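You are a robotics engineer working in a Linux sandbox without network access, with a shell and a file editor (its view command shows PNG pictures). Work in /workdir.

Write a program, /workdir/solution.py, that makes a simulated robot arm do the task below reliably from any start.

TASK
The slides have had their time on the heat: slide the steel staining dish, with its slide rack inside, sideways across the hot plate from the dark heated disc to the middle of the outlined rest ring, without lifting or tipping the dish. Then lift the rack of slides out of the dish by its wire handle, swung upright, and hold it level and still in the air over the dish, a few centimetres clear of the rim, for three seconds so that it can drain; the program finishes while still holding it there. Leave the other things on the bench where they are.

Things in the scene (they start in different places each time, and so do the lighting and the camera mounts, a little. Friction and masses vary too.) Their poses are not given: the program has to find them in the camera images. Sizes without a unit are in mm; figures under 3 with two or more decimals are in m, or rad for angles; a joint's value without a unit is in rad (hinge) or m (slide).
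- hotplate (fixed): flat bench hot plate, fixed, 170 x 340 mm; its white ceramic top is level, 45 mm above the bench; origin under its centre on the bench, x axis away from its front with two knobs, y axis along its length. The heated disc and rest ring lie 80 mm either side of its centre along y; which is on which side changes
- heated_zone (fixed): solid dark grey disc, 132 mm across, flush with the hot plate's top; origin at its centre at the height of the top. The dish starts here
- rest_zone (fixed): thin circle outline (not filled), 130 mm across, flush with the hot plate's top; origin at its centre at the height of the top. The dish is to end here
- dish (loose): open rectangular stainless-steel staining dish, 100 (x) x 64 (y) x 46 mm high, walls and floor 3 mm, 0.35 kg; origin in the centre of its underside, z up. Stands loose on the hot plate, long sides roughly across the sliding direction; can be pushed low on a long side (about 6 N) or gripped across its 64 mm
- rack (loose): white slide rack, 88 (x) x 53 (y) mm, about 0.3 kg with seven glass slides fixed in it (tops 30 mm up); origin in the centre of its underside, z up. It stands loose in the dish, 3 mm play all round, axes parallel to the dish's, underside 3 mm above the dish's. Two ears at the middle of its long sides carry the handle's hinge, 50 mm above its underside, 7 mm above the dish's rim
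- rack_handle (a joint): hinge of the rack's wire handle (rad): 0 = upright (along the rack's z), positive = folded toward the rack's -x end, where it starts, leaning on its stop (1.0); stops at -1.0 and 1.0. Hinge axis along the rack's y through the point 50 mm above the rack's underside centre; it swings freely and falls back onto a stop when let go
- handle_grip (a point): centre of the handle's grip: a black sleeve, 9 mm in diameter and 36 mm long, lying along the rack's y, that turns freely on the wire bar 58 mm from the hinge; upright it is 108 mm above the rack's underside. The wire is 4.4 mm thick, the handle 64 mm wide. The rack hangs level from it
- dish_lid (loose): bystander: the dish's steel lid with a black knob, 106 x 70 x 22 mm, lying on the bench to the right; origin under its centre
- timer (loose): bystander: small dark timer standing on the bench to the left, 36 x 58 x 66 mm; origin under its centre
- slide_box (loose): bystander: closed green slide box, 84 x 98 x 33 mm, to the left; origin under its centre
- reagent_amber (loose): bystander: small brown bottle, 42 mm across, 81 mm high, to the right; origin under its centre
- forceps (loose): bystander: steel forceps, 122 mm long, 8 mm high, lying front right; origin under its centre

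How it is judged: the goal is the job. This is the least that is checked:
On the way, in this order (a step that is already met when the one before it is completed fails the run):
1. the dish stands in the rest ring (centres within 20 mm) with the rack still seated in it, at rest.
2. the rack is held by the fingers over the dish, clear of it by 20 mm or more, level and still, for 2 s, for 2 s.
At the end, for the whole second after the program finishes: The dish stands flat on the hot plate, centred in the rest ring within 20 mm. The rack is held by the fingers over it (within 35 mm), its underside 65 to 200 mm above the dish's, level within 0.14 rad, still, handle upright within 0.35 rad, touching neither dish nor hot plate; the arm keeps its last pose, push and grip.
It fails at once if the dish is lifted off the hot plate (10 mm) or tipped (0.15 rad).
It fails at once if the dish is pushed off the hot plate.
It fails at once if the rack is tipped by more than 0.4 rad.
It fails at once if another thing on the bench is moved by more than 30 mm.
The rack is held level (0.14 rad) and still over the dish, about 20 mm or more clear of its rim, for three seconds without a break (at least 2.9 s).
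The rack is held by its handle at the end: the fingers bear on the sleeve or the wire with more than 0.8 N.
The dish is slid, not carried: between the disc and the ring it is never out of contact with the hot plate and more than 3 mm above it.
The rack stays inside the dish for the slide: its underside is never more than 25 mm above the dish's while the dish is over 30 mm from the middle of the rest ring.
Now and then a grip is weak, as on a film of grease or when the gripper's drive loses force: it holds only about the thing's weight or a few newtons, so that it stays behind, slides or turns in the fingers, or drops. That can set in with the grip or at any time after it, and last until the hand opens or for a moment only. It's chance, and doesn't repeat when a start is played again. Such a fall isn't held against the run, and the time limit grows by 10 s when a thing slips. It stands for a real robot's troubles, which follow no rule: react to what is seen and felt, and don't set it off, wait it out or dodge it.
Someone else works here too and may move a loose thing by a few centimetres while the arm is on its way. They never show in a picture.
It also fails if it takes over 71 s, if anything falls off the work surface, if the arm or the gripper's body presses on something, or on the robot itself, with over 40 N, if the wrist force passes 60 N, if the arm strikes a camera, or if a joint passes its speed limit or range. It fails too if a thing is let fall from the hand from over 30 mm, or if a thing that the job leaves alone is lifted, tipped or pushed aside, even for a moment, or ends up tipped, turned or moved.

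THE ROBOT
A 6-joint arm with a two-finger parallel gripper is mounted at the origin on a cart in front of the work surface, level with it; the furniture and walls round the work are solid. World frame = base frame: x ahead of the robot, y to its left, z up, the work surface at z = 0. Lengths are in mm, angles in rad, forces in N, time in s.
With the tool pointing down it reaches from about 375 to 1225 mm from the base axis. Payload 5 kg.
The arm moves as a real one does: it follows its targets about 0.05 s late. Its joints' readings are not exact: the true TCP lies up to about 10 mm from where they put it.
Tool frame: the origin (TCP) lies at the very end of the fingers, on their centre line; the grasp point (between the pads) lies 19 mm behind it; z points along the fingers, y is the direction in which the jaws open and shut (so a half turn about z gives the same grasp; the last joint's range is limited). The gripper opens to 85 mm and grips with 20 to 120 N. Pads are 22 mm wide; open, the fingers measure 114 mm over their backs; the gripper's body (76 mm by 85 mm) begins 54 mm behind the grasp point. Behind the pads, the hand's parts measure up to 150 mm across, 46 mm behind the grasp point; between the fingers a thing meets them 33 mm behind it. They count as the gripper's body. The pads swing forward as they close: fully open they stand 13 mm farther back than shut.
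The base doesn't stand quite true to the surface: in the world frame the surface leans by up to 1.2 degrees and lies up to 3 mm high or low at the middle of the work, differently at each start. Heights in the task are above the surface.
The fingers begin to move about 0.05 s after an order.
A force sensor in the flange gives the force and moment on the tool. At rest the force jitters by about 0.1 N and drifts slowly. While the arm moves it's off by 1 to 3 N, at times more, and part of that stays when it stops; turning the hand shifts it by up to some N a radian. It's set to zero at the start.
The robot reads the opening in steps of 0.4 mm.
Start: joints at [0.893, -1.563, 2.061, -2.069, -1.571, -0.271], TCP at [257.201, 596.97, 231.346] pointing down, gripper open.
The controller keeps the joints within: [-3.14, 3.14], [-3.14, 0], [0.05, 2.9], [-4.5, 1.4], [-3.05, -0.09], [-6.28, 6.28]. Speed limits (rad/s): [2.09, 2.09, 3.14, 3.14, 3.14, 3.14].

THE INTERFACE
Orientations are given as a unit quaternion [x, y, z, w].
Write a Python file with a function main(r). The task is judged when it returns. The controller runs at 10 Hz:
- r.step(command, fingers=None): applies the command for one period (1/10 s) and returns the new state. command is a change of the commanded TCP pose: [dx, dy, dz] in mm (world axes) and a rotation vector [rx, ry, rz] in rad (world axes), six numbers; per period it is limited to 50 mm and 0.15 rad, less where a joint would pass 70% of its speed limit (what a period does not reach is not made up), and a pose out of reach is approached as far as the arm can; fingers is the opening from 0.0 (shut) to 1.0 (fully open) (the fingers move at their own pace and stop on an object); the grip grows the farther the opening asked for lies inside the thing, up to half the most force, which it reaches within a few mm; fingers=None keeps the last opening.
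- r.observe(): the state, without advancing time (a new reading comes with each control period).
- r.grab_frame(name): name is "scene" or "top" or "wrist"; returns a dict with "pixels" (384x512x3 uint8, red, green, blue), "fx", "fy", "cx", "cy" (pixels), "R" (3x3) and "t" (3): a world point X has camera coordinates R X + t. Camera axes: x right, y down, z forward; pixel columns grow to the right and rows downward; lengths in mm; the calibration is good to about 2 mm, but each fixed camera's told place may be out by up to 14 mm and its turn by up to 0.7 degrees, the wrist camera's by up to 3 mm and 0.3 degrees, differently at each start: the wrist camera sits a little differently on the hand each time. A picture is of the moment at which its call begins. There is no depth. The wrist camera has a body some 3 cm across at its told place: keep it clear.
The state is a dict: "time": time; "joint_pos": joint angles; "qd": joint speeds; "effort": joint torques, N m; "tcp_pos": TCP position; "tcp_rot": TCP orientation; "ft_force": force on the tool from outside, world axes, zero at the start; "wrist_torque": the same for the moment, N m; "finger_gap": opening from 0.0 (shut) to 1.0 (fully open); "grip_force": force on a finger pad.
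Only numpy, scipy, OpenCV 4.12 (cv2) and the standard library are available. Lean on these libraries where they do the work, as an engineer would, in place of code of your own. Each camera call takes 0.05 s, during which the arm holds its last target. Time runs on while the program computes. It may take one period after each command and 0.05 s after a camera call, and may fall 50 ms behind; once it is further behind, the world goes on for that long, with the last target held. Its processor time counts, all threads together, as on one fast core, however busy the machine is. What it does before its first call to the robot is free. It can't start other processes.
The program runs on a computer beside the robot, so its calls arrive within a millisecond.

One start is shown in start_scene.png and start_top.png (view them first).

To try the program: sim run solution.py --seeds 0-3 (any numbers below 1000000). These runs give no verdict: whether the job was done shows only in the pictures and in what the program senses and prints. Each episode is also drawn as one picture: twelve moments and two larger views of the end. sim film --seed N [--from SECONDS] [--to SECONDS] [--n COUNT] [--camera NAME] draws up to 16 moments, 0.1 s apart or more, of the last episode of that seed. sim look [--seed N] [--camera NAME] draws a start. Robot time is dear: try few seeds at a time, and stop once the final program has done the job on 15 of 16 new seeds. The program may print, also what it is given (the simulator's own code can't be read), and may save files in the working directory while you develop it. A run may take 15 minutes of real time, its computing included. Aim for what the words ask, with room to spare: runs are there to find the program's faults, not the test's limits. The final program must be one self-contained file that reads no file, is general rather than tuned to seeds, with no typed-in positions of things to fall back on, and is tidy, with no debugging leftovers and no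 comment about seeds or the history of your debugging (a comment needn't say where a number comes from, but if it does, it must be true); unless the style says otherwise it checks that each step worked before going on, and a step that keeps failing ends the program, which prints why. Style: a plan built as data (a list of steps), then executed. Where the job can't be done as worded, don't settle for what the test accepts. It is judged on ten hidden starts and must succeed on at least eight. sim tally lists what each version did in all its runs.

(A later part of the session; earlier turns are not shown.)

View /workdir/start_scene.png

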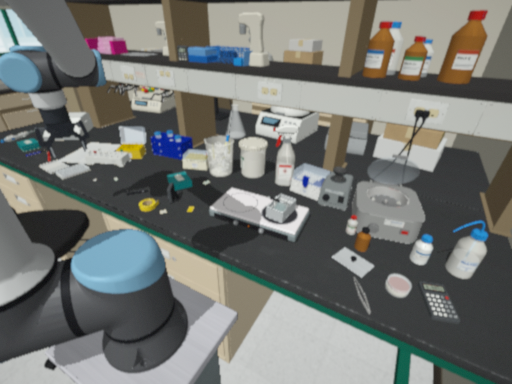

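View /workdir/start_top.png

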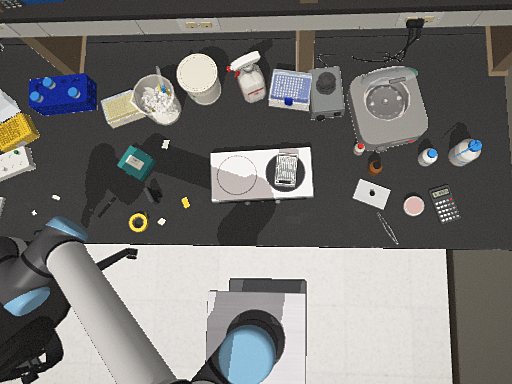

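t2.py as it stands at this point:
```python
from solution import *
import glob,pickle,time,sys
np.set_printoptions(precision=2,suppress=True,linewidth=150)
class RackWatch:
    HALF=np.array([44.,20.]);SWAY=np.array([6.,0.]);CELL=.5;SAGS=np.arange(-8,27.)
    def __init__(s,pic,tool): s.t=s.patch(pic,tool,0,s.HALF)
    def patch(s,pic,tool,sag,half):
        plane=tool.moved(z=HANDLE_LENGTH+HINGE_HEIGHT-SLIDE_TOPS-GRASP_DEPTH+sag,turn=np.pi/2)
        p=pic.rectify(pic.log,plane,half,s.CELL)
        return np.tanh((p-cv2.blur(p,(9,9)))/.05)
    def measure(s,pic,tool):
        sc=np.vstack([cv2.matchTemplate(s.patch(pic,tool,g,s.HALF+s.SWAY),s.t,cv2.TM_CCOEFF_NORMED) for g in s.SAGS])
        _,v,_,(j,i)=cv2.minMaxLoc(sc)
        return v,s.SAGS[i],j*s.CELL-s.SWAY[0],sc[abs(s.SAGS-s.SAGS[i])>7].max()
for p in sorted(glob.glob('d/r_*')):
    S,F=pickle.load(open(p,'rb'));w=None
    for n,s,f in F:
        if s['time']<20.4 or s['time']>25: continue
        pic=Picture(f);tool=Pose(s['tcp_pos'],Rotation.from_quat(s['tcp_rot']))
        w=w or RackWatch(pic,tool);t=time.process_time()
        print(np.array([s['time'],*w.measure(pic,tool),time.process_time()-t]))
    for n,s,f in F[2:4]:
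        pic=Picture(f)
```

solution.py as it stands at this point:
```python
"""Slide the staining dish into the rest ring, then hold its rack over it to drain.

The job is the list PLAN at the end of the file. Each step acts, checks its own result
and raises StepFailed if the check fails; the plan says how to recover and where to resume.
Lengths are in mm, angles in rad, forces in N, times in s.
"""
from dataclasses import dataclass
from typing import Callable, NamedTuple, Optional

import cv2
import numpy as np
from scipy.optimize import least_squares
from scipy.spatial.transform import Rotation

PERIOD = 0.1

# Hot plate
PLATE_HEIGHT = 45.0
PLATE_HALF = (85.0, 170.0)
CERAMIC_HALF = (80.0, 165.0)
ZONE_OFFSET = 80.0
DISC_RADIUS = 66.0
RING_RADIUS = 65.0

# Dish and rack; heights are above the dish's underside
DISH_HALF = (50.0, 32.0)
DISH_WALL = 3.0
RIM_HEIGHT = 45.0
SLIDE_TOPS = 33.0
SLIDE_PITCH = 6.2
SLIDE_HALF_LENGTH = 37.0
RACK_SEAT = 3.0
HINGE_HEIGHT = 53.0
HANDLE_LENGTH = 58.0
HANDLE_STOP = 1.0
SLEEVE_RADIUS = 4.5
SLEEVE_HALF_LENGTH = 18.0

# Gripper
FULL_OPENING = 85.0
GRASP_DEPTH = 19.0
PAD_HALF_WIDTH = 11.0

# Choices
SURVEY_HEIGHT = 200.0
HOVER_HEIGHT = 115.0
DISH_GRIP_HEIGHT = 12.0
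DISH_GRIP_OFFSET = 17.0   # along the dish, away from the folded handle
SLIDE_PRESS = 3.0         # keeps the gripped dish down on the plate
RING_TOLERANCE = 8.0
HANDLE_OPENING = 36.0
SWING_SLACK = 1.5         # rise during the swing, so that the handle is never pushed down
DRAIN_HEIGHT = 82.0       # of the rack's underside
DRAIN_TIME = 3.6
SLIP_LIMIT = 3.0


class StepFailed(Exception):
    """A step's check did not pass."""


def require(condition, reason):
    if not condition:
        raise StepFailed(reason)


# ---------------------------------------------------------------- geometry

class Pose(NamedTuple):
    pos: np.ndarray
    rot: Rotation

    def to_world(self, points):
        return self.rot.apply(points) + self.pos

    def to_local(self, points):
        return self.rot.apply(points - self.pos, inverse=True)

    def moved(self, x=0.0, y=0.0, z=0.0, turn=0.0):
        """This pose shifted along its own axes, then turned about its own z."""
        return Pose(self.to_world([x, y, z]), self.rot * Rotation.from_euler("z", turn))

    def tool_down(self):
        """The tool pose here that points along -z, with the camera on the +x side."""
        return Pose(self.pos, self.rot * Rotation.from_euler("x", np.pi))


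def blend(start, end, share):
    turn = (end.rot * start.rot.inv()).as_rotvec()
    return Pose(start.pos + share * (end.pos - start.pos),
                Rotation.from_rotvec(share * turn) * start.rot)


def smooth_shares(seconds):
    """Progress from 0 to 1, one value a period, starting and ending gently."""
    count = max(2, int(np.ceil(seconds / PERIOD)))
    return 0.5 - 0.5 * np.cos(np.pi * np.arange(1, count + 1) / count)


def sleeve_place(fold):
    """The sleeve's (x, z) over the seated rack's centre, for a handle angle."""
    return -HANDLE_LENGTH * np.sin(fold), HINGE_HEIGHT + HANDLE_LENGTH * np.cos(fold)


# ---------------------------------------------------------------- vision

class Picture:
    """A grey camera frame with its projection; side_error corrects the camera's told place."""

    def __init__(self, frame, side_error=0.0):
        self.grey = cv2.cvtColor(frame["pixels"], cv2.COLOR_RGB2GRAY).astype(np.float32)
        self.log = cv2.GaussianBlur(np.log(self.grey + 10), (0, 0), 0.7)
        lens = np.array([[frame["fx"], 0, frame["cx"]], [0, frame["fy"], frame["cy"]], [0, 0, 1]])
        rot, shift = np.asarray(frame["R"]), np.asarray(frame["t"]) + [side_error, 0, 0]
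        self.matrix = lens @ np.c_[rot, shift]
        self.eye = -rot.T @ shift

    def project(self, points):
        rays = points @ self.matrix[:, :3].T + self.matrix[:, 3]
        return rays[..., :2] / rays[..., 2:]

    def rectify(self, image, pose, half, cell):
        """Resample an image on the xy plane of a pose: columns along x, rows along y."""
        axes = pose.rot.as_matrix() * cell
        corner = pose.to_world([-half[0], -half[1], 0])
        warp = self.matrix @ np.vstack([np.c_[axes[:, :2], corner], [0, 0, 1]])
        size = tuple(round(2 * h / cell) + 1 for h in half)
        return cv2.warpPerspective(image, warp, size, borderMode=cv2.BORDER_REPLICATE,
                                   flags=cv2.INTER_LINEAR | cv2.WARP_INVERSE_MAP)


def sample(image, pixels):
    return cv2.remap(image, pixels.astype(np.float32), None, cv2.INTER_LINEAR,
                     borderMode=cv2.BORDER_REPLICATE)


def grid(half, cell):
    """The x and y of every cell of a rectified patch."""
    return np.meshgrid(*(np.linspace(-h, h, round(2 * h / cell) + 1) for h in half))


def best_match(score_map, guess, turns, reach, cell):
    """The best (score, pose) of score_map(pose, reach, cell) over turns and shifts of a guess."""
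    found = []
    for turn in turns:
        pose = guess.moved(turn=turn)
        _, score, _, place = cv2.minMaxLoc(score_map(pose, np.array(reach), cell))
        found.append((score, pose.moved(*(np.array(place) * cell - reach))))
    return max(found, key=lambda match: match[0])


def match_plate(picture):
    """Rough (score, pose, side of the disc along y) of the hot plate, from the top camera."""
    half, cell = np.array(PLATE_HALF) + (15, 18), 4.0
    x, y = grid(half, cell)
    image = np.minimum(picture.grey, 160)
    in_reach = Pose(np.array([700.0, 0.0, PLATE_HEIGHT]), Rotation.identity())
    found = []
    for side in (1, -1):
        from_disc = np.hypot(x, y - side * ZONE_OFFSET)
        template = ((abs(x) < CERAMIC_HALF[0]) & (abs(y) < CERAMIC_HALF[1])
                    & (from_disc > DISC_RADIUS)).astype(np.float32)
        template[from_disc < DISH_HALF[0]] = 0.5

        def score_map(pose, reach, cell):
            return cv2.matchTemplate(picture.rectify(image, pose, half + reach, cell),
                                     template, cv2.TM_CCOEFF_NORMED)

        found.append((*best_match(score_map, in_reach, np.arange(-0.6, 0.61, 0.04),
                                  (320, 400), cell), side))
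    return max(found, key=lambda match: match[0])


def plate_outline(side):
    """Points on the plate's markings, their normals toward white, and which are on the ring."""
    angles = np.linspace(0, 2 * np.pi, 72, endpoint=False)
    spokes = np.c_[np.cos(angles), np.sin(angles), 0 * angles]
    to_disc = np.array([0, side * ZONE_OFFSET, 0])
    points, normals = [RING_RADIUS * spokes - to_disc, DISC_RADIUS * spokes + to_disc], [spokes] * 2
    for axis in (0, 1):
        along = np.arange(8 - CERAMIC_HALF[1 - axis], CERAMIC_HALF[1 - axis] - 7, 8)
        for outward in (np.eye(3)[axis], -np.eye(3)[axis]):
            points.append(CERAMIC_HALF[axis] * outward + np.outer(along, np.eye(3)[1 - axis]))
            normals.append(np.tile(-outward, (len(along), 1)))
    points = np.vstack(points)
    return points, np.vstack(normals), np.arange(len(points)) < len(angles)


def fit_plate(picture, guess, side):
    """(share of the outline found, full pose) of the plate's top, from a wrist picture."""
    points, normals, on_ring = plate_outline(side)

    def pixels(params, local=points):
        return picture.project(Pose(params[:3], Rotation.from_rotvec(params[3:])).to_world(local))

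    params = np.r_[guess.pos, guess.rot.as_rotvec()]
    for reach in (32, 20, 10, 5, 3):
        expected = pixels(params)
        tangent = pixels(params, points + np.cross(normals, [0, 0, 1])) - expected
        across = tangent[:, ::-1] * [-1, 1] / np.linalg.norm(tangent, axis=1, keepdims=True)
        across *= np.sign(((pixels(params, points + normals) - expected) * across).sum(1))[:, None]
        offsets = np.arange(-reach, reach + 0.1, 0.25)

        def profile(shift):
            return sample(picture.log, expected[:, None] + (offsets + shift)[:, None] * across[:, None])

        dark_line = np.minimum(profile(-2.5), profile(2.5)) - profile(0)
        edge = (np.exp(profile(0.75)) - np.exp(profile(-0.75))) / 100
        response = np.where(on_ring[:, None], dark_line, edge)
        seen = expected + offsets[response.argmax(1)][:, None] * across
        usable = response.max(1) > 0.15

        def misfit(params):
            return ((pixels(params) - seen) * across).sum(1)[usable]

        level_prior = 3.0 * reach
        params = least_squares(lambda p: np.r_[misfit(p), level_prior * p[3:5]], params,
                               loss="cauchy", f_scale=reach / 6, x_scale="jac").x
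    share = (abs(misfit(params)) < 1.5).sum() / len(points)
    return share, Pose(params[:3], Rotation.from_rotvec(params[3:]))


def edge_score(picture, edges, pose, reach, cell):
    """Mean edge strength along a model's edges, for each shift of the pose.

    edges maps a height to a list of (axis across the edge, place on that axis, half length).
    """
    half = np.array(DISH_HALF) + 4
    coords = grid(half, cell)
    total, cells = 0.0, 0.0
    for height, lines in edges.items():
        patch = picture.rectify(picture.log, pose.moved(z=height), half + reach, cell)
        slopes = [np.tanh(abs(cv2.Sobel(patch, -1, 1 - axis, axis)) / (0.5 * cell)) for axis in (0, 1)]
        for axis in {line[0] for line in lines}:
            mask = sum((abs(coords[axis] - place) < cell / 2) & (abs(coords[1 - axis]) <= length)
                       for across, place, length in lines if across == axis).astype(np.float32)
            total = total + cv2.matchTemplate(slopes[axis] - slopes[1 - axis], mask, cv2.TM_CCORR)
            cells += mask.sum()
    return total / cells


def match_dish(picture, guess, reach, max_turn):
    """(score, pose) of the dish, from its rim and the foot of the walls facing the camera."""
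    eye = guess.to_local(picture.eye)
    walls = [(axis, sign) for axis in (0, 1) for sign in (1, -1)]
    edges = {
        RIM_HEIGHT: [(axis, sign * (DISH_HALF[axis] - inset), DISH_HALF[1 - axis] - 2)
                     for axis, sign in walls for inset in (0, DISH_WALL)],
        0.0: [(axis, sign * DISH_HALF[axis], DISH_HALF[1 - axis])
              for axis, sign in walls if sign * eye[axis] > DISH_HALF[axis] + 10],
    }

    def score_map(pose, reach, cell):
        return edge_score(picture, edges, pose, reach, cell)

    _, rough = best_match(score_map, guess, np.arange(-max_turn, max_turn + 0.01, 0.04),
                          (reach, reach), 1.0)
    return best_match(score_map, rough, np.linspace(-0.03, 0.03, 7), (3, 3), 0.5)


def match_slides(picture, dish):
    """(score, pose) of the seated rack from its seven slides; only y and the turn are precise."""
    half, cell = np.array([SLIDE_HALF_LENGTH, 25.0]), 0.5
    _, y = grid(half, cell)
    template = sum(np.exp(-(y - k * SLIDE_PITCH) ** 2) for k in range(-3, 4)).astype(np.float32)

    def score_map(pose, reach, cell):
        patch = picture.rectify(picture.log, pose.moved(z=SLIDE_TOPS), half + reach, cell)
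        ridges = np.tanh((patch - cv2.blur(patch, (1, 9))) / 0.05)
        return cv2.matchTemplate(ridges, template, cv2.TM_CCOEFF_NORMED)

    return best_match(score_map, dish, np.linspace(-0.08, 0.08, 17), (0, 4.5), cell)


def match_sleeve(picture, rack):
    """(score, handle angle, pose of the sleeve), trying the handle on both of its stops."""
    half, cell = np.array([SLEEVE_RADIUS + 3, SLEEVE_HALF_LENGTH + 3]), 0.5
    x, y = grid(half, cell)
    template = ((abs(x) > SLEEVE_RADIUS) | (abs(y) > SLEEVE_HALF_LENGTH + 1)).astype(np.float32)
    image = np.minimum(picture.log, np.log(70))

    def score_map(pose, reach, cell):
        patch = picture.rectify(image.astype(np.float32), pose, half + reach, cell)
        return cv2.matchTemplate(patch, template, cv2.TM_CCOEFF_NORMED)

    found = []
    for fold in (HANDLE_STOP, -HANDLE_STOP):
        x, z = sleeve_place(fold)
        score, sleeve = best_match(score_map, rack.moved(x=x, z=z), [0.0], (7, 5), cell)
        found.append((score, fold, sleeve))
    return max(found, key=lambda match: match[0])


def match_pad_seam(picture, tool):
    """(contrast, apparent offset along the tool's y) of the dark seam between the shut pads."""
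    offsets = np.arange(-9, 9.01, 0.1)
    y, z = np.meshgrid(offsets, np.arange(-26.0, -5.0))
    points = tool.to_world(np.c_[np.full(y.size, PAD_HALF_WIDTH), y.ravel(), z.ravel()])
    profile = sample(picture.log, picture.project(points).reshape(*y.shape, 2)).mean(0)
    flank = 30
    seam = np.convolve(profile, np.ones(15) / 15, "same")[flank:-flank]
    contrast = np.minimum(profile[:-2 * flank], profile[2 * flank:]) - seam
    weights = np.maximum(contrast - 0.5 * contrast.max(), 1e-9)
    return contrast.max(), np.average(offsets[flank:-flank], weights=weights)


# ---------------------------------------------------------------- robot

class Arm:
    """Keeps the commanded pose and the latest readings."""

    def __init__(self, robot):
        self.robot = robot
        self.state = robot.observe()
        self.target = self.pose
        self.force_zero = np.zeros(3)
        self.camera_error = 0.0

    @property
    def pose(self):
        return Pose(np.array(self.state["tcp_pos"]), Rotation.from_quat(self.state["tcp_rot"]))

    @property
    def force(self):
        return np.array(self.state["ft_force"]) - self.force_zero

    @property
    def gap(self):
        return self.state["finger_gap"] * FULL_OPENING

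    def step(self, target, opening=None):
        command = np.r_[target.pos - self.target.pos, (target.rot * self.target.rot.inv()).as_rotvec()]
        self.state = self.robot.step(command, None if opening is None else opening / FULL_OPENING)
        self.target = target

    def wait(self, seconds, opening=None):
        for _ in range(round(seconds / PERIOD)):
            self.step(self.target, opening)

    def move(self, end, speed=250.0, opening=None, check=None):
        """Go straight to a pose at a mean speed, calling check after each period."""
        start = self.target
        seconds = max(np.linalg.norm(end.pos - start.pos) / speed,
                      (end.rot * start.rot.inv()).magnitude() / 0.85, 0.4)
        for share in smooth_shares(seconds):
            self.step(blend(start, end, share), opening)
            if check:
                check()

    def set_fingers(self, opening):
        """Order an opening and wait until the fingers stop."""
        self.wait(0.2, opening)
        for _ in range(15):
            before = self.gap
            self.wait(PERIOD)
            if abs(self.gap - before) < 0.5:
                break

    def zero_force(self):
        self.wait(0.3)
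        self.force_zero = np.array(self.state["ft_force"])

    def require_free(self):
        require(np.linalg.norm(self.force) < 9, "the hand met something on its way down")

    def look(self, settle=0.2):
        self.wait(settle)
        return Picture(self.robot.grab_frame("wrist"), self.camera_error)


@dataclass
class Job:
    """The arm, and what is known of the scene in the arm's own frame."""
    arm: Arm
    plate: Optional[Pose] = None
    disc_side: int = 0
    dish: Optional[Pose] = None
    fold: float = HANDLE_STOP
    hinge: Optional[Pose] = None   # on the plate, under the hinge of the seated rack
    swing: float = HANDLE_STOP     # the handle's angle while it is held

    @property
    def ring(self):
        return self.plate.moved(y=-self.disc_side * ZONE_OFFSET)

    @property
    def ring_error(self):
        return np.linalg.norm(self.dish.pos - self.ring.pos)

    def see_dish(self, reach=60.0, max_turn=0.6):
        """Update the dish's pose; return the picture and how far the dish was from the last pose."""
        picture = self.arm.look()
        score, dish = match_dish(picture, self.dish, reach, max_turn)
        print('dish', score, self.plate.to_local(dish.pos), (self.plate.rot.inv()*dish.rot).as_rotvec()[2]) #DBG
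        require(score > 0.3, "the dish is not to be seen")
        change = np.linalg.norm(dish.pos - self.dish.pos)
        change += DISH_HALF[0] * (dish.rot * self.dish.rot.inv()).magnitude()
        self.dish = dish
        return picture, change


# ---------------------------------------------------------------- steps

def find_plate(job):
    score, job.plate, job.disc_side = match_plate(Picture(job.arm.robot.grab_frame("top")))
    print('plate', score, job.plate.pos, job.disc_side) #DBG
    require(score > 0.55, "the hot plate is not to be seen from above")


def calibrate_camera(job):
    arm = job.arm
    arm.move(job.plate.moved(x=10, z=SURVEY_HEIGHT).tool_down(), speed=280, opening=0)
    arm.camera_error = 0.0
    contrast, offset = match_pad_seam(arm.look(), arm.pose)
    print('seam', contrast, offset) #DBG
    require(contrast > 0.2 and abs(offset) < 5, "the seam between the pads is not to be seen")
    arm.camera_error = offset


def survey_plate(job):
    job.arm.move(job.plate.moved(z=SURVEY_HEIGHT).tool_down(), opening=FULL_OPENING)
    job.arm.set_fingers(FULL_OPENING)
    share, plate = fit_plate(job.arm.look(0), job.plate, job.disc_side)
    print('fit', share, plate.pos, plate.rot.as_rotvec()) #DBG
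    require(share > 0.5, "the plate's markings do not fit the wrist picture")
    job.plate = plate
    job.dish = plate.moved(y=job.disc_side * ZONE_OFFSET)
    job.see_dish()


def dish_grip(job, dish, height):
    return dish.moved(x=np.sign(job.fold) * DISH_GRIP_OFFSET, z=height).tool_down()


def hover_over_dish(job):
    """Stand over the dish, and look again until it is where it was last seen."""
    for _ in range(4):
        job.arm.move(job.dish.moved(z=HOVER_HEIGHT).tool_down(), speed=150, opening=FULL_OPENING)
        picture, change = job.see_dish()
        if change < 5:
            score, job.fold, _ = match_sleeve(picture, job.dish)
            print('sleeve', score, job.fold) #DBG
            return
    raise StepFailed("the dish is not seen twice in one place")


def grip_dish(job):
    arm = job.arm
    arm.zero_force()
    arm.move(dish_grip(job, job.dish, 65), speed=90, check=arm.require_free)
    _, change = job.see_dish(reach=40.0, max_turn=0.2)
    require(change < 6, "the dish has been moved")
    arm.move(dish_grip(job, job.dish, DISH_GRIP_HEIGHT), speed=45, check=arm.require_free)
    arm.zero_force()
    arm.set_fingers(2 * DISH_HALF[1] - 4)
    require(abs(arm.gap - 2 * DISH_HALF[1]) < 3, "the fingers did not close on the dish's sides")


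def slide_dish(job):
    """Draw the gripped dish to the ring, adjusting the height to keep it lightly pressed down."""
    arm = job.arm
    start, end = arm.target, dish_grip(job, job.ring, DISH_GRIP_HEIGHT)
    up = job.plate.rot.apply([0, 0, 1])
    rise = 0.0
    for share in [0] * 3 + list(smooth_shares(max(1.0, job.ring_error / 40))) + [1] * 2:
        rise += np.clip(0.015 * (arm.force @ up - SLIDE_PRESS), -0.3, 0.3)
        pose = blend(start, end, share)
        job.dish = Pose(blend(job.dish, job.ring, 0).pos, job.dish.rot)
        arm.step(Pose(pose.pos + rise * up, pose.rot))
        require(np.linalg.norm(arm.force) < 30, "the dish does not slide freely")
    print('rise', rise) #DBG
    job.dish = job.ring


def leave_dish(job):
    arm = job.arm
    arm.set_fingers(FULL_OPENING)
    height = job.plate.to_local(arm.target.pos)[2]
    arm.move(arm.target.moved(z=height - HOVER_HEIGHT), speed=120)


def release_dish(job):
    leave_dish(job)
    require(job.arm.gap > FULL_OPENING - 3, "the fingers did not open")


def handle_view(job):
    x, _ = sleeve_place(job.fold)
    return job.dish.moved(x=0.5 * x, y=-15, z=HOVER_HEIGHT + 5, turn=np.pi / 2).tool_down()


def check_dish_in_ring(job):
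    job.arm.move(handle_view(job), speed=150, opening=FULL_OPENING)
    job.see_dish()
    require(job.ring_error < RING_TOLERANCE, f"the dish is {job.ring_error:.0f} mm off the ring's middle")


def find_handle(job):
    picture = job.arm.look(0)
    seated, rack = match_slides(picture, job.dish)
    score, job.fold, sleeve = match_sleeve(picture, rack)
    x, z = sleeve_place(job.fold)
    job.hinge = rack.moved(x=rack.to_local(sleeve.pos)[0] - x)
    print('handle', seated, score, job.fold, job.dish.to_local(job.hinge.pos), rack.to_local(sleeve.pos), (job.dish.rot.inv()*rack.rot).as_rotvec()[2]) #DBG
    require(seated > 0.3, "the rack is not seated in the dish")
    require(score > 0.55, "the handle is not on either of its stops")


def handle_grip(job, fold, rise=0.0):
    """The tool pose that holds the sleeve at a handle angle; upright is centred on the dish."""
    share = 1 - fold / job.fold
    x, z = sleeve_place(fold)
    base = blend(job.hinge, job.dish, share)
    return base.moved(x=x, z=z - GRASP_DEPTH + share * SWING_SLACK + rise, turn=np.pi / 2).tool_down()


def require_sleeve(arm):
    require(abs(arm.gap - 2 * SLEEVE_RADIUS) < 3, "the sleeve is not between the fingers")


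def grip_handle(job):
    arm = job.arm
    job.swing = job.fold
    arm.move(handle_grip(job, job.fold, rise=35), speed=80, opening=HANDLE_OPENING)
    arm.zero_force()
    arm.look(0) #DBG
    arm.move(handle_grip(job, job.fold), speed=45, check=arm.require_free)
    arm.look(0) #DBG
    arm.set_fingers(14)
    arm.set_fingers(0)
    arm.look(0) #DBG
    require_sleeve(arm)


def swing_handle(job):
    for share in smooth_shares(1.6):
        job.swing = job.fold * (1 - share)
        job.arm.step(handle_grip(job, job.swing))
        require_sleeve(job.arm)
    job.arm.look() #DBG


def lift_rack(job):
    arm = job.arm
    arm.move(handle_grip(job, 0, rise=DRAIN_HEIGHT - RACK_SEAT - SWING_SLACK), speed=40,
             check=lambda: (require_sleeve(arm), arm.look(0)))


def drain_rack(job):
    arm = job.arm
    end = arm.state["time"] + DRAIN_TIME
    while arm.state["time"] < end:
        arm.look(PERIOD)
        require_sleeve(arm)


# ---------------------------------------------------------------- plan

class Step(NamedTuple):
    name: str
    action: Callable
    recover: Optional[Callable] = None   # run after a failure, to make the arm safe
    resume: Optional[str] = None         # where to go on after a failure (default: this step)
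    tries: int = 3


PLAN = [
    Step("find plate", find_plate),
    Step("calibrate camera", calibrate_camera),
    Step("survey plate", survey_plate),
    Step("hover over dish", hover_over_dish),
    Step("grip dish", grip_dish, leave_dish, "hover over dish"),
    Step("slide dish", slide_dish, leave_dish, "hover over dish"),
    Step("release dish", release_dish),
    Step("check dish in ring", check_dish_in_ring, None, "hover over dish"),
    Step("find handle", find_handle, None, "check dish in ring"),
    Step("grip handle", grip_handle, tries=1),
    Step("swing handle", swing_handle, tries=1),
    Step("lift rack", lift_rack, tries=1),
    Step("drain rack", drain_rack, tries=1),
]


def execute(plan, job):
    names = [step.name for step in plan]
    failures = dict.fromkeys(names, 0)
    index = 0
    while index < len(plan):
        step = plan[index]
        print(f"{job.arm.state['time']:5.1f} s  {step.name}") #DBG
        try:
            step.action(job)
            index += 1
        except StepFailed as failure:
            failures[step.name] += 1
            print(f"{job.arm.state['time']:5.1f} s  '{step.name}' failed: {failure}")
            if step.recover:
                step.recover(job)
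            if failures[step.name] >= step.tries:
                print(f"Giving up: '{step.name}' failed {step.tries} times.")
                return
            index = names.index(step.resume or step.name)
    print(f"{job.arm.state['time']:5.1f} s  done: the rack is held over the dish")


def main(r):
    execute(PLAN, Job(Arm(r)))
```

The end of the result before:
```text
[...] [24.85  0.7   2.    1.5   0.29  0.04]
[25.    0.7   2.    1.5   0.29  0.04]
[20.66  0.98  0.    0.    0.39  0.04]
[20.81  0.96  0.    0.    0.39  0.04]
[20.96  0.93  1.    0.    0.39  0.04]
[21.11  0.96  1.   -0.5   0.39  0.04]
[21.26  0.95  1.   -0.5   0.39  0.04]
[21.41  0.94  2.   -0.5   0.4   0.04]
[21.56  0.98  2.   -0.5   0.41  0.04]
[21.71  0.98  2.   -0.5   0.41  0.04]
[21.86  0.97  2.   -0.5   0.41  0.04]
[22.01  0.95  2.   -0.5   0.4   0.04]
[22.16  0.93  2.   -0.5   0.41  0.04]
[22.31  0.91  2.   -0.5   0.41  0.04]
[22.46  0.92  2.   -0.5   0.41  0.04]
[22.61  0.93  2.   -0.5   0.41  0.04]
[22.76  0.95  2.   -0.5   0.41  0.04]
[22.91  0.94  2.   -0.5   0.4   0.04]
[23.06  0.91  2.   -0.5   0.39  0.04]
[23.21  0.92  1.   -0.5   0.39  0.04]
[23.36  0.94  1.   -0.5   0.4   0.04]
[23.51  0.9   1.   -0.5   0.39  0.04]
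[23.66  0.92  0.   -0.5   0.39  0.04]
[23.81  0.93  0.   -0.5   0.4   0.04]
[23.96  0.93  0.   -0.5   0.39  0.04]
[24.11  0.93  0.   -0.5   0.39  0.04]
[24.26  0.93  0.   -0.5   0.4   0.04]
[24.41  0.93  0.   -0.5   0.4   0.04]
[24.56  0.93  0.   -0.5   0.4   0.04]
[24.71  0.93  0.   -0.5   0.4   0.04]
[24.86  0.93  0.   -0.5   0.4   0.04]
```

```bash
cd /workdir; cat > ed.py <<'E'
s=open('solution.py').read()
a=s.index('# ---------------------------------------------------------------- robot')
head=s[:a]
head=head.replace("RACK_SEAT = 3.0\n","RACK_HALF_LENGTH = 44.0\nRACK_SEAT = 3.0\n")
head=head.replace("SLIP_LIMIT = 3.0\n","SLIP_LIMIT = 5.0\nWEAK_GRIP = 15.0\n")
head=head.replace("""                          (reach, reach), 1.0)""","""                          reach, 1.0)""")
head=head.replace('''"""(score, pose) of the seated rack from its seven slides; only y and the turn are precise."""''','''"""(score, pose) of the seated rack from its seven slides; only the turn is precise."""''')
head=head.replace("[0.0], (7, 5), cell)","[0.0], (8, 8), cell)")
head=head.replace("""np.log(70))

""","""np.float32(np.log(70)))

""").replace("image.astype(np.float32), pose","image, pose")
head=head.replace("        found.append((score, fold, sleeve))\n","        found.append((score, fold, sleeve))\n    print('   sides', np.array([f[0] for f in found]), [sample(picture.grey,picture.project(f[2].to_world([[0,y,0] for y in range(-12,13)]))[None]).mean().round().item() for f in found]) #DBG\n")
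head=head.replace('''def match_pad_seam''','''class RackWatch:
    """Measures how the held rack has moved in the hand since a reference picture."""

    HALF = np.array([RACK_HALF_LENGTH, 20.0])
    SWAY = np.array([6.0, 0.0])
    SAGS = np.arange(-6.0, 25.0)
    CELL = 0.5

    def __init__(self, picture, tool):
        # The camera rides on the hand, so the reference's projection serves every later picture.
        self.reference = picture
        self.slides = tool.moved(z=sleeve_place(0)[1] - SLIDE_TOPS - GRASP_DEPTH, turn=np.pi / 2)
        self.template = self.detail(picture, 0.0, self.HALF)

    def detail(self, picture, sag, half):
        patch = self.reference.rectify(picture.log, self.slides.moved(z=sag), half, self.CELL)
        return np.tanh((patch - cv2.blur(patch, (9, 9))) / 0.05)

    def measure(self, picture):
        """(score, how far the rack has sunk, how far it has swung along its length)."""
        scores = np.vstack([cv2.matchTemplate(self.detail(picture, sag, self.HALF + self.SWAY),
                                              self.template, cv2.TM_CCOEFF_NORMED) for sag in self.SAGS])
        _, score, _, (column, row) = cv2.minMaxLoc(scores)
        return score, self.SAGS[row], column * self.CELL - self.SWAY[0]


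def match_pad_seam''')
tail='''# ---------------------------------------------------------------- robot

class Arm:
    """Keeps the commanded pose and the latest readings."""

    def __init__(self, robot):
        self.robot = robot
        self.state = robot.observe()
        self.target = self.pose
        self.force_zero = np.zeros(3)
        self.camera_error = 0.0

    @property
    def time(self):
        return self.state["time"]

    @property
    def pose(self):
        return Pose(np.array(self.state["tcp_pos"]), Rotation.from_quat(self.state["tcp_rot"]))

    @property
    def force(self):
        return np.array(self.state["ft_force"]) - self.force_zero

    @property
    def gap(self):
        return self.state["finger_gap"] * FULL_OPENING

    def step(self, target, opening=None):
        command = np.r_[target.pos - self.target.pos, (target.rot * self.target.rot.inv()).as_rotvec()]
        self.state = self.robot.step(command, None if opening is None else opening / FULL_OPENING)
        self.target = target

    def wait(self, seconds, opening=None):
        for _ in range(round(seconds / PERIOD)):
            self.step(self.target, opening)

    def move(self, end, speed=250.0, opening=None, check=None):
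        """Go straight to a pose at a mean speed, calling check after each period."""
        start = self.target
        seconds = max(np.linalg.norm(end.pos - start.pos) / speed,
                      (end.rot * start.rot.inv()).magnitude() / 0.85, 0.4)
        for share in smooth_shares(seconds):
            self.step(blend(start, end, share), opening)
            if check:
                check()

    def set_fingers(self, opening):
        """Order an opening and wait until the fingers stop."""
        self.wait(0.2, opening)
        for _ in range(15):
            before = self.gap
            self.wait(PERIOD)
            if abs(self.gap - before) < 0.5:
                break

    def zero_force(self):
        self.force_zero = np.array(self.state["ft_force"])

    def require_free(self):
        require(np.linalg.norm(self.force) < 9, "the hand met something on its way down")

    def look(self, settle=0.2):
        self.wait(settle)
        return Picture(self.robot.grab_frame("wrist"), self.camera_error)


@dataclass
class Job:
    """The arm, and what is known of the scene in the arm's own frame."""
    arm: Arm
    plate: Optional[Pose] = None
    disc_side: int = 0
    dish: Optional[Pose] = None
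    rack: Optional[Pose] = None    # on the plate, under the centre of the seated rack
    fold: float = HANDLE_STOP      # the stop on which the handle was found
    swung: float = 0.0             # the held handle's way from that stop (0) to upright (1)
    watch: Optional[RackWatch] = None

    @property
    def ring(self):
        return self.plate.moved(y=-self.disc_side * ZONE_OFFSET)

    @property
    def ring_error(self):
        return np.linalg.norm(self.dish.pos - self.ring.pos)

    @property
    def up(self):
        return self.plate.rot.apply([0, 0, 1])

    @property
    def sleeve_in_hand(self):
        return SLEEVE_RADIUS < self.arm.gap < 3 * SLEEVE_RADIUS

    def see_dish(self, picture, reach=(60, 60), max_turn=0.6):
        """Update the dish's pose; return how far that moved its ends."""
        score, dish = match_dish(picture, self.dish, reach, max_turn)
        print('   dish', round(score,2), self.plate.to_local(dish.pos), (self.plate.rot.inv()*dish.rot).as_rotvec()[2].round(2)) #DBG
        require(score > 0.36, "the dish is not to be seen")
        change = np.linalg.norm(dish.pos - self.dish.pos)
        change += DISH_HALF[0] * (dish.rot * self.dish.rot.inv()).magnitude()
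        self.dish = dish
        return change

    def require_dish_unmoved(self, picture):
        require(self.see_dish(picture, (40, 40), 0.2) < 6, "the dish has been moved")

    def see_handle(self, picture):
        """Update the seated rack's pose and the side to which its handle is folded."""
        seated, slides = match_slides(picture, self.dish)
        score, self.fold, sleeve = match_sleeve(picture, Pose(self.dish.pos, slides.rot))
        x, z = sleeve_place(self.fold)
        self.rack = sleeve.moved(x=-x, z=-z)
        print('   handle', round(seated,2), round(score,2), self.fold, self.dish.to_local(self.rack.pos), (self.dish.rot.inv()*slides.rot).as_rotvec()[2].round(2)) #DBG
        require(seated > 0.3, "the rack is not seated in the dish")
        require(score > 0.55, "the handle is not on either of its stops")

    def dish_grip(self, dish, height):
        """The tool pose astride a dish's long sides."""
        return dish.moved(x=np.sign(self.fold) * DISH_GRIP_OFFSET, z=height).tool_down()

    def handle_grip(self, swung, rise=0.0):
        """The tool pose that holds the sleeve; the swing also centres the rack in the dish."""
        x, z = sleeve_place(self.fold * (1 - swung))
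        z += swung * SWING_SLACK + rise - GRASP_DEPTH
        return blend(self.rack, self.dish, swung).moved(x=x, z=z, turn=np.pi / 2).tool_down()


# ---------------------------------------------------------------- steps: the dish

def find_plate(job):
    score, job.plate, job.disc_side = match_plate(Picture(job.arm.robot.grab_frame("top")))
    print('   plate', round(score,2), job.plate.pos, job.disc_side) #DBG
    require(score > 0.55, "the hot plate is not to be seen from above")


def calibrate_camera(job):
    """Go over the plate with the pads shut: their seam shows the camera's sideways error."""
    arm = job.arm
    arm.move(job.plate.moved(z=SURVEY_HEIGHT).tool_down(), speed=280, opening=0)
    contrast, offset = match_pad_seam(arm.look(), arm.pose)
    print('   seam', contrast, offset) #DBG
    require(contrast > 0.2 and abs(offset) < 5, "the seam between the pads is not to be seen")
    arm.camera_error += offset


def survey_plate(job):
    job.arm.move(job.plate.moved(z=SURVEY_HEIGHT).tool_down(), opening=FULL_OPENING)
    picture = job.arm.look(0.3)
    share, plate = fit_plate(picture, job.plate, job.disc_side)
    print('   fit', round(share,2), plate.pos, plate.rot.as_rotvec()) #DBG
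    require(share > 0.5, "the plate's markings do not fit the wrist picture")
    job.plate = plate
    job.dish = plate.moved(y=job.disc_side * ZONE_OFFSET / 2)
    job.see_dish(picture, reach=(60, 150))


def hover_over_dish(job):
    """Stand over the dish, and follow it until it is seen twice in one place."""
    for _ in range(4):
        job.arm.move(job.dish.moved(x=-15, z=HOVER_HEIGHT).tool_down(), speed=150, opening=FULL_OPENING)
        picture = job.arm.look()
        if job.see_dish(picture) < 5:
            _, job.fold, _ = match_sleeve(picture, job.dish)
            return
    raise StepFailed("the dish is not seen twice in one place")


def grip_dish(job):
    """Come down astride the dish in stages, looking again between them, and close on it."""
    arm = job.arm
    arm.zero_force()
    for height, speed in ((72, 90), (RIM_HEIGHT, 50)):
        arm.move(job.dish_grip(job.dish, height), speed, check=arm.require_free)
        job.require_dish_unmoved(arm.look())
    arm.move(job.dish_grip(job.dish, DISH_GRIP_HEIGHT), speed=30, check=arm.require_free)
    arm.wait(0.2)
    arm.zero_force()
    arm.set_fingers(2 * DISH_HALF[1] - 4)
    require(abs(arm.gap - 2 * DISH_HALF[1]) < 4, "the fingers did not close on the dish's sides")


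def slide_dish(job):
    """Draw the gripped dish to the ring, adjusting the height to keep it lightly pressed down."""
    arm, start = job.arm, job.dish
    height = DISH_GRIP_HEIGHT
    for share in [0] * 3 + list(smooth_shares(max(1.0, job.ring_error / 40))) + [1] * 2:
        height += np.clip(0.015 * (arm.force @ job.up - SLIDE_PRESS), -0.3, 0.3)
        job.dish = blend(start, job.ring, share)
        arm.step(job.dish_grip(job.dish, height))
        require(np.linalg.norm(arm.force) < 30, "the dish does not slide freely")
    print('   height', height) #DBG


def withdraw(job, opening=FULL_OPENING, height=HOVER_HEIGHT):
    """Let go and rise straight up to a height over the plate."""
    arm = job.arm
    arm.set_fingers(opening)
    rise = max(0.0, height - job.plate.to_local(arm.target.pos)[2])
    arm.move(Pose(arm.target.pos + rise * job.up, arm.target.rot), speed=120)


def release_dish(job):
    job.arm.set_fingers(FULL_OPENING)
    require(job.arm.gap > FULL_OPENING - 3, "the fingers did not open")
    withdraw(job)


def check_dish_in_ring(job):
    """Look from the side from which the handle is gripped."""
    view = job.dish.moved(y=-10, z=HOVER_HEIGHT + 5, turn=np.pi / 2).tool_down()
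    job.arm.move(view, speed=150, opening=FULL_OPENING)
    job.see_dish(job.arm.look())
    require(job.ring_error < RING_TOLERANCE, f"the dish is {job.ring_error:.0f} mm off the ring's middle")


# ---------------------------------------------------------------- steps: the rack

def approach_handle(job):
    arm = job.arm
    job.see_handle(arm.look(0))
    arm.move(job.handle_grip(0, rise=35), speed=80, opening=HANDLE_OPENING)
    picture = arm.look()
    job.require_dish_unmoved(picture)
    job.see_handle(picture)


def require_firm_grip(job):
    require(job.sleeve_in_hand, "the sleeve is not between the fingers")
    require(job.arm.state["grip_force"] > WEAK_GRIP, "the grip has lost its force")


def grip_handle(job):
    arm = job.arm
    job.swung, job.watch = 0.0, None
    arm.zero_force()
    arm.move(job.handle_grip(0), speed=35, check=arm.require_free)
    arm.set_fingers(3 * SLEEVE_RADIUS)
    arm.set_fingers(0)
    require_firm_grip(job)


def swing_handle(job):
    arm = job.arm
    for job.swung in smooth_shares(1.6):
        arm.step(job.handle_grip(job.swung))
        require_firm_grip(job)
        require(np.linalg.norm(arm.force) < 20, "the handle does not swing freely")
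    job.watch = RackWatch(arm.look(), arm.pose)


def check_rack_held(job):
    """Require that the rack hangs where it did in the hand; return its (sag, sway)."""
    require_firm_grip(job)
    require(np.linalg.norm(job.arm.force) < 15, "the rack is caught on something")
    score, sag, sway = job.watch.measure(job.arm.look(0))
    job.dbg=getattr(job,'dbg',[])+[(score,sag,sway,job.arm.force[2])] #DBG
    require(score > 0.3 and abs(sag) <= SLIP_LIMIT, "the rack is slipping in the fingers")
    return np.array([sag, sway])


def lift_rack(job):
    top = job.handle_grip(1, rise=DRAIN_HEIGHT - RACK_SEAT - SWING_SLACK)
    job.arm.move(top, speed=40, check=lambda: check_rack_held(job))


def drain_rack(job):
    """Hold until the rack has been seen still for the whole draining time."""
    arm = job.arm
    deadline = arm.time + 3 * DRAIN_TIME
    still_since, still_at = arm.time, check_rack_held(job)
    while arm.time < still_since + DRAIN_TIME:
        require(arm.time < deadline, "the rack does not come to rest")
        arm.wait(PERIOD)
        place = check_rack_held(job)
        if abs(place - still_at).max() > 1.2:
            still_since, still_at = arm.time, place
    print('   watch min/max/last', np.min(job.dbg,0), np.max(job.dbg,0), np.array(job.dbg[-1])) #DBG


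def put_rack_back(job):
    """Lower a rack that is still held into the dish, fold its handle down and let go."""
    arm = job.arm
    rise = (arm.target.pos - job.handle_grip(job.swung).pos) @ job.up
    while job.watch and job.sleeve_in_hand and rise > 0 and arm.force @ job.up < 5:
        _, sag, _ = job.watch.measure(arm.look(0))
        print('   lower', round(arm.time,2), round(rise,1), _, sag, arm.force, arm.gap, arm.state['grip_force']) #DBG
        drop = rise - max(sag, 0)
        if drop < 2:
            break
        rise -= np.clip(0.4 * drop, 1.5, 14)
        arm.step(job.handle_grip(1, rise))
    for share in smooth_shares(1.2 * job.swung):
        if not job.sleeve_in_hand or np.linalg.norm(arm.force) > 20:
            break
        arm.step(job.handle_grip(job.swung * (1 - share), rise))
    withdraw(job, HANDLE_OPENING, HOVER_HEIGHT + 15)


# ---------------------------------------------------------------- plan

class Step(NamedTuple):
    name: str
    action: Callable
    recover: Optional[Callable] = None   # run after a failure, to make arm and load safe
    resume: Optional[str] = None         # where to go on after a failure (default: this step)
    tries: int = 3


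PLAN = [
    Step("find plate", find_plate),
    Step("calibrate camera", calibrate_camera),
    Step("survey plate", survey_plate),
    Step("hover over dish", hover_over_dish, resume="survey plate"),
    Step("grip dish", grip_dish, withdraw, "hover over dish", tries=4),
    Step("slide dish", slide_dish, withdraw, "hover over dish"),
    Step("release dish", release_dish),
    Step("check dish in ring", check_dish_in_ring, resume="hover over dish"),
    Step("approach handle", approach_handle, resume="check dish in ring", tries=4),
    Step("grip handle", grip_handle, put_rack_back, "check dish in ring", tries=4),
    Step("swing handle", swing_handle, put_rack_back, "check dish in ring", tries=4),
    Step("lift rack", lift_rack, put_rack_back, "check dish in ring", tries=4),
    Step("drain rack", drain_rack, put_rack_back, "check dish in ring", tries=4),
]


def execute(plan, job):
    names = [step.name for step in plan]
    failures = dict.fromkeys(names, 0)
    index = 0
    while index < len(plan):
        step = plan[index]
        try:
            step.action(job)
            index += 1
        except StepFailed as failure:
            failures[step.name] += 1
            print(f"{job.arm.time:.1f} s: '{step.name}' failed: {failure}")
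            if step.recover:
                step.recover(job)
            if failures[step.name] >= step.tries:
                print(f"Giving up: '{step.name}' failed {step.tries} times, last because {failure}.")
                return
            index = names.index(step.resume or step.name)
    print(f"{job.arm.time:.1f} s: done; the dish is {job.ring_error:.0f} mm from the ring's middle "
          "and the rack is held over it")


def main(r):
    execute(PLAN, Job(Arm(r)))
'''
open('src.py','w').write(head+tail)
E
python3 ed.py; cat > mk.sh <<'E'
cat src.py wrap.txt > dev.py; grep -v '#DBG' src.py > solution.py
E
sh mk.sh; sim run dev.py --seeds 5-10
```

```text
seed 5: ran (29.89 s, 0.84 s of it while the program computed)
  peaks (forces smoothed over 0.04 s; joint_speed as a share of its limit): {'wrist_N': 10.41, 'joint_speed': 0.42}
  printed:
       plate 0.85 [565.316  52.501  45.   ] 1
       seam 1.2821837266286216 2.017665282298736
       fit 0.92 [576.563  56.28   49.877] [ 0.018 -0.011 -0.103]
       dish 0.66 [ 7.835 85.723 -0.   ] -0.04
       dish 0.69 [ 7.915 87.722 -0.   ] -0.04
       sides [0.646 0.302] [10.0, 59.0]
       dish 0.66 [ 9.898 87.142  0.   ] -0.03
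       dish 0.49 [ 9.398 87.162  0.   ] -0.04
       height 12.433977733031996
       dish 0.72 [ -3.  -77.5  -0. ] 0.0
       sides [0.799 0.261] [21.0, 60.0]
       handle 0.75 0.8 1.0 [ 0.5 -1.5  0. ] 0.0
       dish 0.63 [ -3. -78.  -0.] 0.0
       sides [0.839 0.16 ] [14.0, 49.0]
       handle 0.71 0.84 1.0 [ 1.  -1.5  0. ] 0.0
       watch min/max/last [ 0.84   0.    -0.5   -3.953] [ 0.952  0.     0.    -2.355] [ 0.842  0.    -0.5   -3.081]
    28.4 s: done; the dish is 4 mm from the ring's middle and the rack is held over it
    d/r_221721533.pkl
seed 6: ran (29.97 s, 0.82 s of it while the program computed)
  peaks (forces smoothed over 0.04 s; joint_speed as a share of its limit): {'wrist_N': 11.49, 'joint_speed': 0.45}
  printed:
       plate 0.86 [551.242 -65.23   45.   ] -1
       seam 1.3202806631724044 1.5164543928846765
       fit 0.95 [558.45  -62.215  54.142] [0.003 0.002 0.251]
       dish 0.64 [ -5.565 -83.082  -0.   ] 0.1
       dish 0.65 [ -7.007 -83.73   -0.   ] 0.1
       sides [0.703 0.365] [13.0, 49.0]
       dish 0.65 [ -7.007 -83.73   -0.   ] 0.09
       dish 0.63 [ -6.51 -83.68  -0.  ] 0.1
       height 11.568909156726727
       dish 0.67 [-0.5   79.995  0.   ] 0.01
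       sides [0.844 0.55 ] [12.0, 42.0]
       handle 0.77 0.84 1.0 [ 0.485 -1.505  0.   ] -0.01
       dish 0.63 [-0.995 79.49  -0.   ] 0.01
       sides [0.848 0.207] [15.0, 48.0]
       handle 0.69 0.85 1.0 [ 0.99 -1.01 -0.  ] -0.01
       watch min/max/last [ 0.815  0.    -0.5   -4.504] [ 0.971  0.     0.    -2.296] [ 0.827  0.    -0.5   -2.675]
    28.6 s: done; the dish is 1 mm from the ring's middle and the rack is held over it
    d/r_221724274.pkl
seed 7: ran (29.59 s, 0.84 s of it while the program computed)
  peaks (forces smoothed over 0.04 s; joint_speed as a share of its limit): {'wrist_N': 11.85, 'joint_speed': 0.41}
  printed:
       plate 0.85 [559.768  73.315  45.   ] -1
       seam 1.2497108141581221 -0.26095722652984943
       fit 0.94 [562.452  72.134  54.922] [ 0.017 -0.019 -0.127]
       dish 0.61 [ -1.595 -80.268  -0.   ] 0.18
       dish 0.62 [ -2.489 -80.939  -0.   ] 0.18
       sides [0.383 0.369] [12.0, 31.0]
       dish 0.61 [ -1.416 -81.252  -0.   ] 0.18
       dish 0.56 [ -0.925 -81.158  -0.   ] 0.17
       height 12.301534505712128
       dish 0.61 [ 0.495 79.495 -0.   ] 0.01
       sides [0.894 0.54 ] [9.0, 44.0]
       handle 0.77 0.89 1.0 [ 0. -1. -0.] 0.0
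       dish 0.56 [ 0.49  79.995 -0.   ] 0.01
       sides [0.873 0.185] [8.0, 43.0]
       handle 0.75 0.87 1.0 [ 0. -1.  0.] 0.0
       watch min/max/last [ 0.809  0.    -0.5   -4.98 ] [ 0.988  0.     0.    -3.347] [ 0.822  0.    -0.5   -3.83 ]
    28.2 s: done; the dish is 0 mm from the ring's middle and the rack is held over it
    d/r_221729068.pkl
seed 8: ran (29.51 s, 0.76 s of it while the program computed)
  peaks (forces smoothed over 0.04 s; joint_speed as a share of its limit): {'wrist_N': 10.82, 'joint_speed': 0.42}
  printed:
       plate 0.84 [549.401  38.053  45.   ] 1
       seam 1.2653912544250487 -0.6652403834542308
       fit 0.94 [555.711  44.821  50.839] [-0.005 -0.004 -0.021]
       dish 0.62 [ 2.573 78.412  0.   ] -0.09
       dish 0.68 [ 0.761 80.584  0.   ] -0.09
       sides [0.454 0.363] [18.0, 77.0]
       dish 0.67 [ 2.255 80.449  0.   ] -0.09
       dish 0.65 [ 2.255 80.449  0.   ] -0.09
       height 11.733295773574472
       dish 0.7 [  2.5 -80.    0. ] 0.0
       sides [0.836 0.542] [11.0, 49.0]
       handle 0.75 0.84 1.0 [-1.  -1.5 -0. ] 0.0
       dish 0.64 [  0.5 -80.    0. ] 0.0
       sides [0.86 0.14] [12.0, 47.0]
       handle 0.73 0.86 1.0 [ 1.  -1.5 -0. ] 0.0
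       watch min/max/last [ 0.882  0.    -0.5   -3.961] [ 0.996  0.     0.    -2.593] [ 0.887  0.    -0.5   -2.942]
    28.1 s: done; the dish is 1 mm from the ring's middle and the rack is held over it
    d/r_221740626.pkl
seed 9: ran (30.01 s, 0.76 s of it while the program computed)
  peaks (forces smoothed over 0.04 s; joint_speed as a share of its limit): {'wrist_N': 11.48, 'joint_speed': 0.42}
  printed:
       plate 0.86 [587.228 -33.743  45.   ] 1
       seam 0.7481906414031987 1.7935980548903538
       fit 0.94 [579.987 -37.835  49.716] [-0.01  -0.002  0.144]
       dish 0.64 [ 6.258 86.644  0.   ] -0.07
       dish 0.72 [ 4.901 88.749  0.   ] -0.06
       sides [0.528 0.   ] [27.0, 152.0]
       dish 0.7 [ 6.399 88.659  0.   ] -0.06
       dish 0.68 [ 6.399 88.659  0.   ] -0.06
       height 11.749619897452375
       dish 0.68 [ -0. -79.  -0.] 0.01
       sides [0.795 0.   ] [42.0, 242.0]
       handle 0.76 0.8 1.0 [ 0.485 -1.505  0.   ] -0.01
       dish 0.63 [ -0.5 -79.5  -0. ] 0.0
       sides [0.786 0.254] [49.0, 36.0]
       handle 0.7 0.79 1.0 [ 1. -1.  0.] 0.0
       watch min/max/last [ 0.848  0.    -0.5   -4.923] [ 0.965  0.     0.    -3.251] [ 0.848  0.     0.    -3.613]
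    28.6 s: done; the dish is 1 mm from the ring's middle and the rack is held over it
    d/r_221792200.pkl
seed 10: ran (29.64 s, 0.79 s of it while the program computed)
  peaks (forces smoothed over 0.04 s; joint_speed as a share of its limit): {'wrist_N': 10.07, 'joint_speed': 0.42}
  printed:
       plate 0.84 [545.929  19.751  45.   ] 1
       seam 1.3132774670918779 -1.7910639456808475
       fit 0.95 [551.408  13.716  50.215] [0.009 0.003 0.074]
       dish 0.65 [ 4.353 81.786 -0.   ] -0.09
       dish 0.7 [ 4.896 82.239  0.   ] -0.09
       sides [0.578 0.432] [11.0, 68.0]
       dish 0.7 [ 5.355 81.7    0.   ] -0.08
       dish 0.64 [ 5.853 81.66   0.   ] -0.08
       height 12.381515902979368
       dish 0.7 [  2.  -81.5   0. ] 0.0
       sides [0.811 0.534] [16.0, 43.0]
       handle 0.78 0.81 1.0 [-0.5 -0.5  0. ] 0.0
       dish 0.64 [  0.5 -81.5   0. ] 0.0
       sides [0.843 0.17 ] [12.0, 38.0]
       handle 0.75 0.84 1.0 [ 1.  -0.5  0. ] 0.0
       watch min/max/last [ 0.838  0.    -0.5   -3.644] [ 0.983  0.     0.    -1.921] [ 0.86   0.    -0.5   -2.284]
    28.2 s: done; the dish is 2 mm from the ring's middle and the rack is held over it
    d/r_221772747.pkl
seed 5 drawn, picture: /workdir/pics/film_13_5.png
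seed 6 drawn, picture: /workdir/pics/film_13_6.png
seed 7 drawn, picture: /workdir/pics/film_13_7.png
seed 8 drawn, picture: /workdir/pics/film_13_8.png
seed 9 drawn, picture: /workdir/pics/film_13_9.png
seed 10 drawn, picture: /workdir/pics/film_13_10.png
6 run
```

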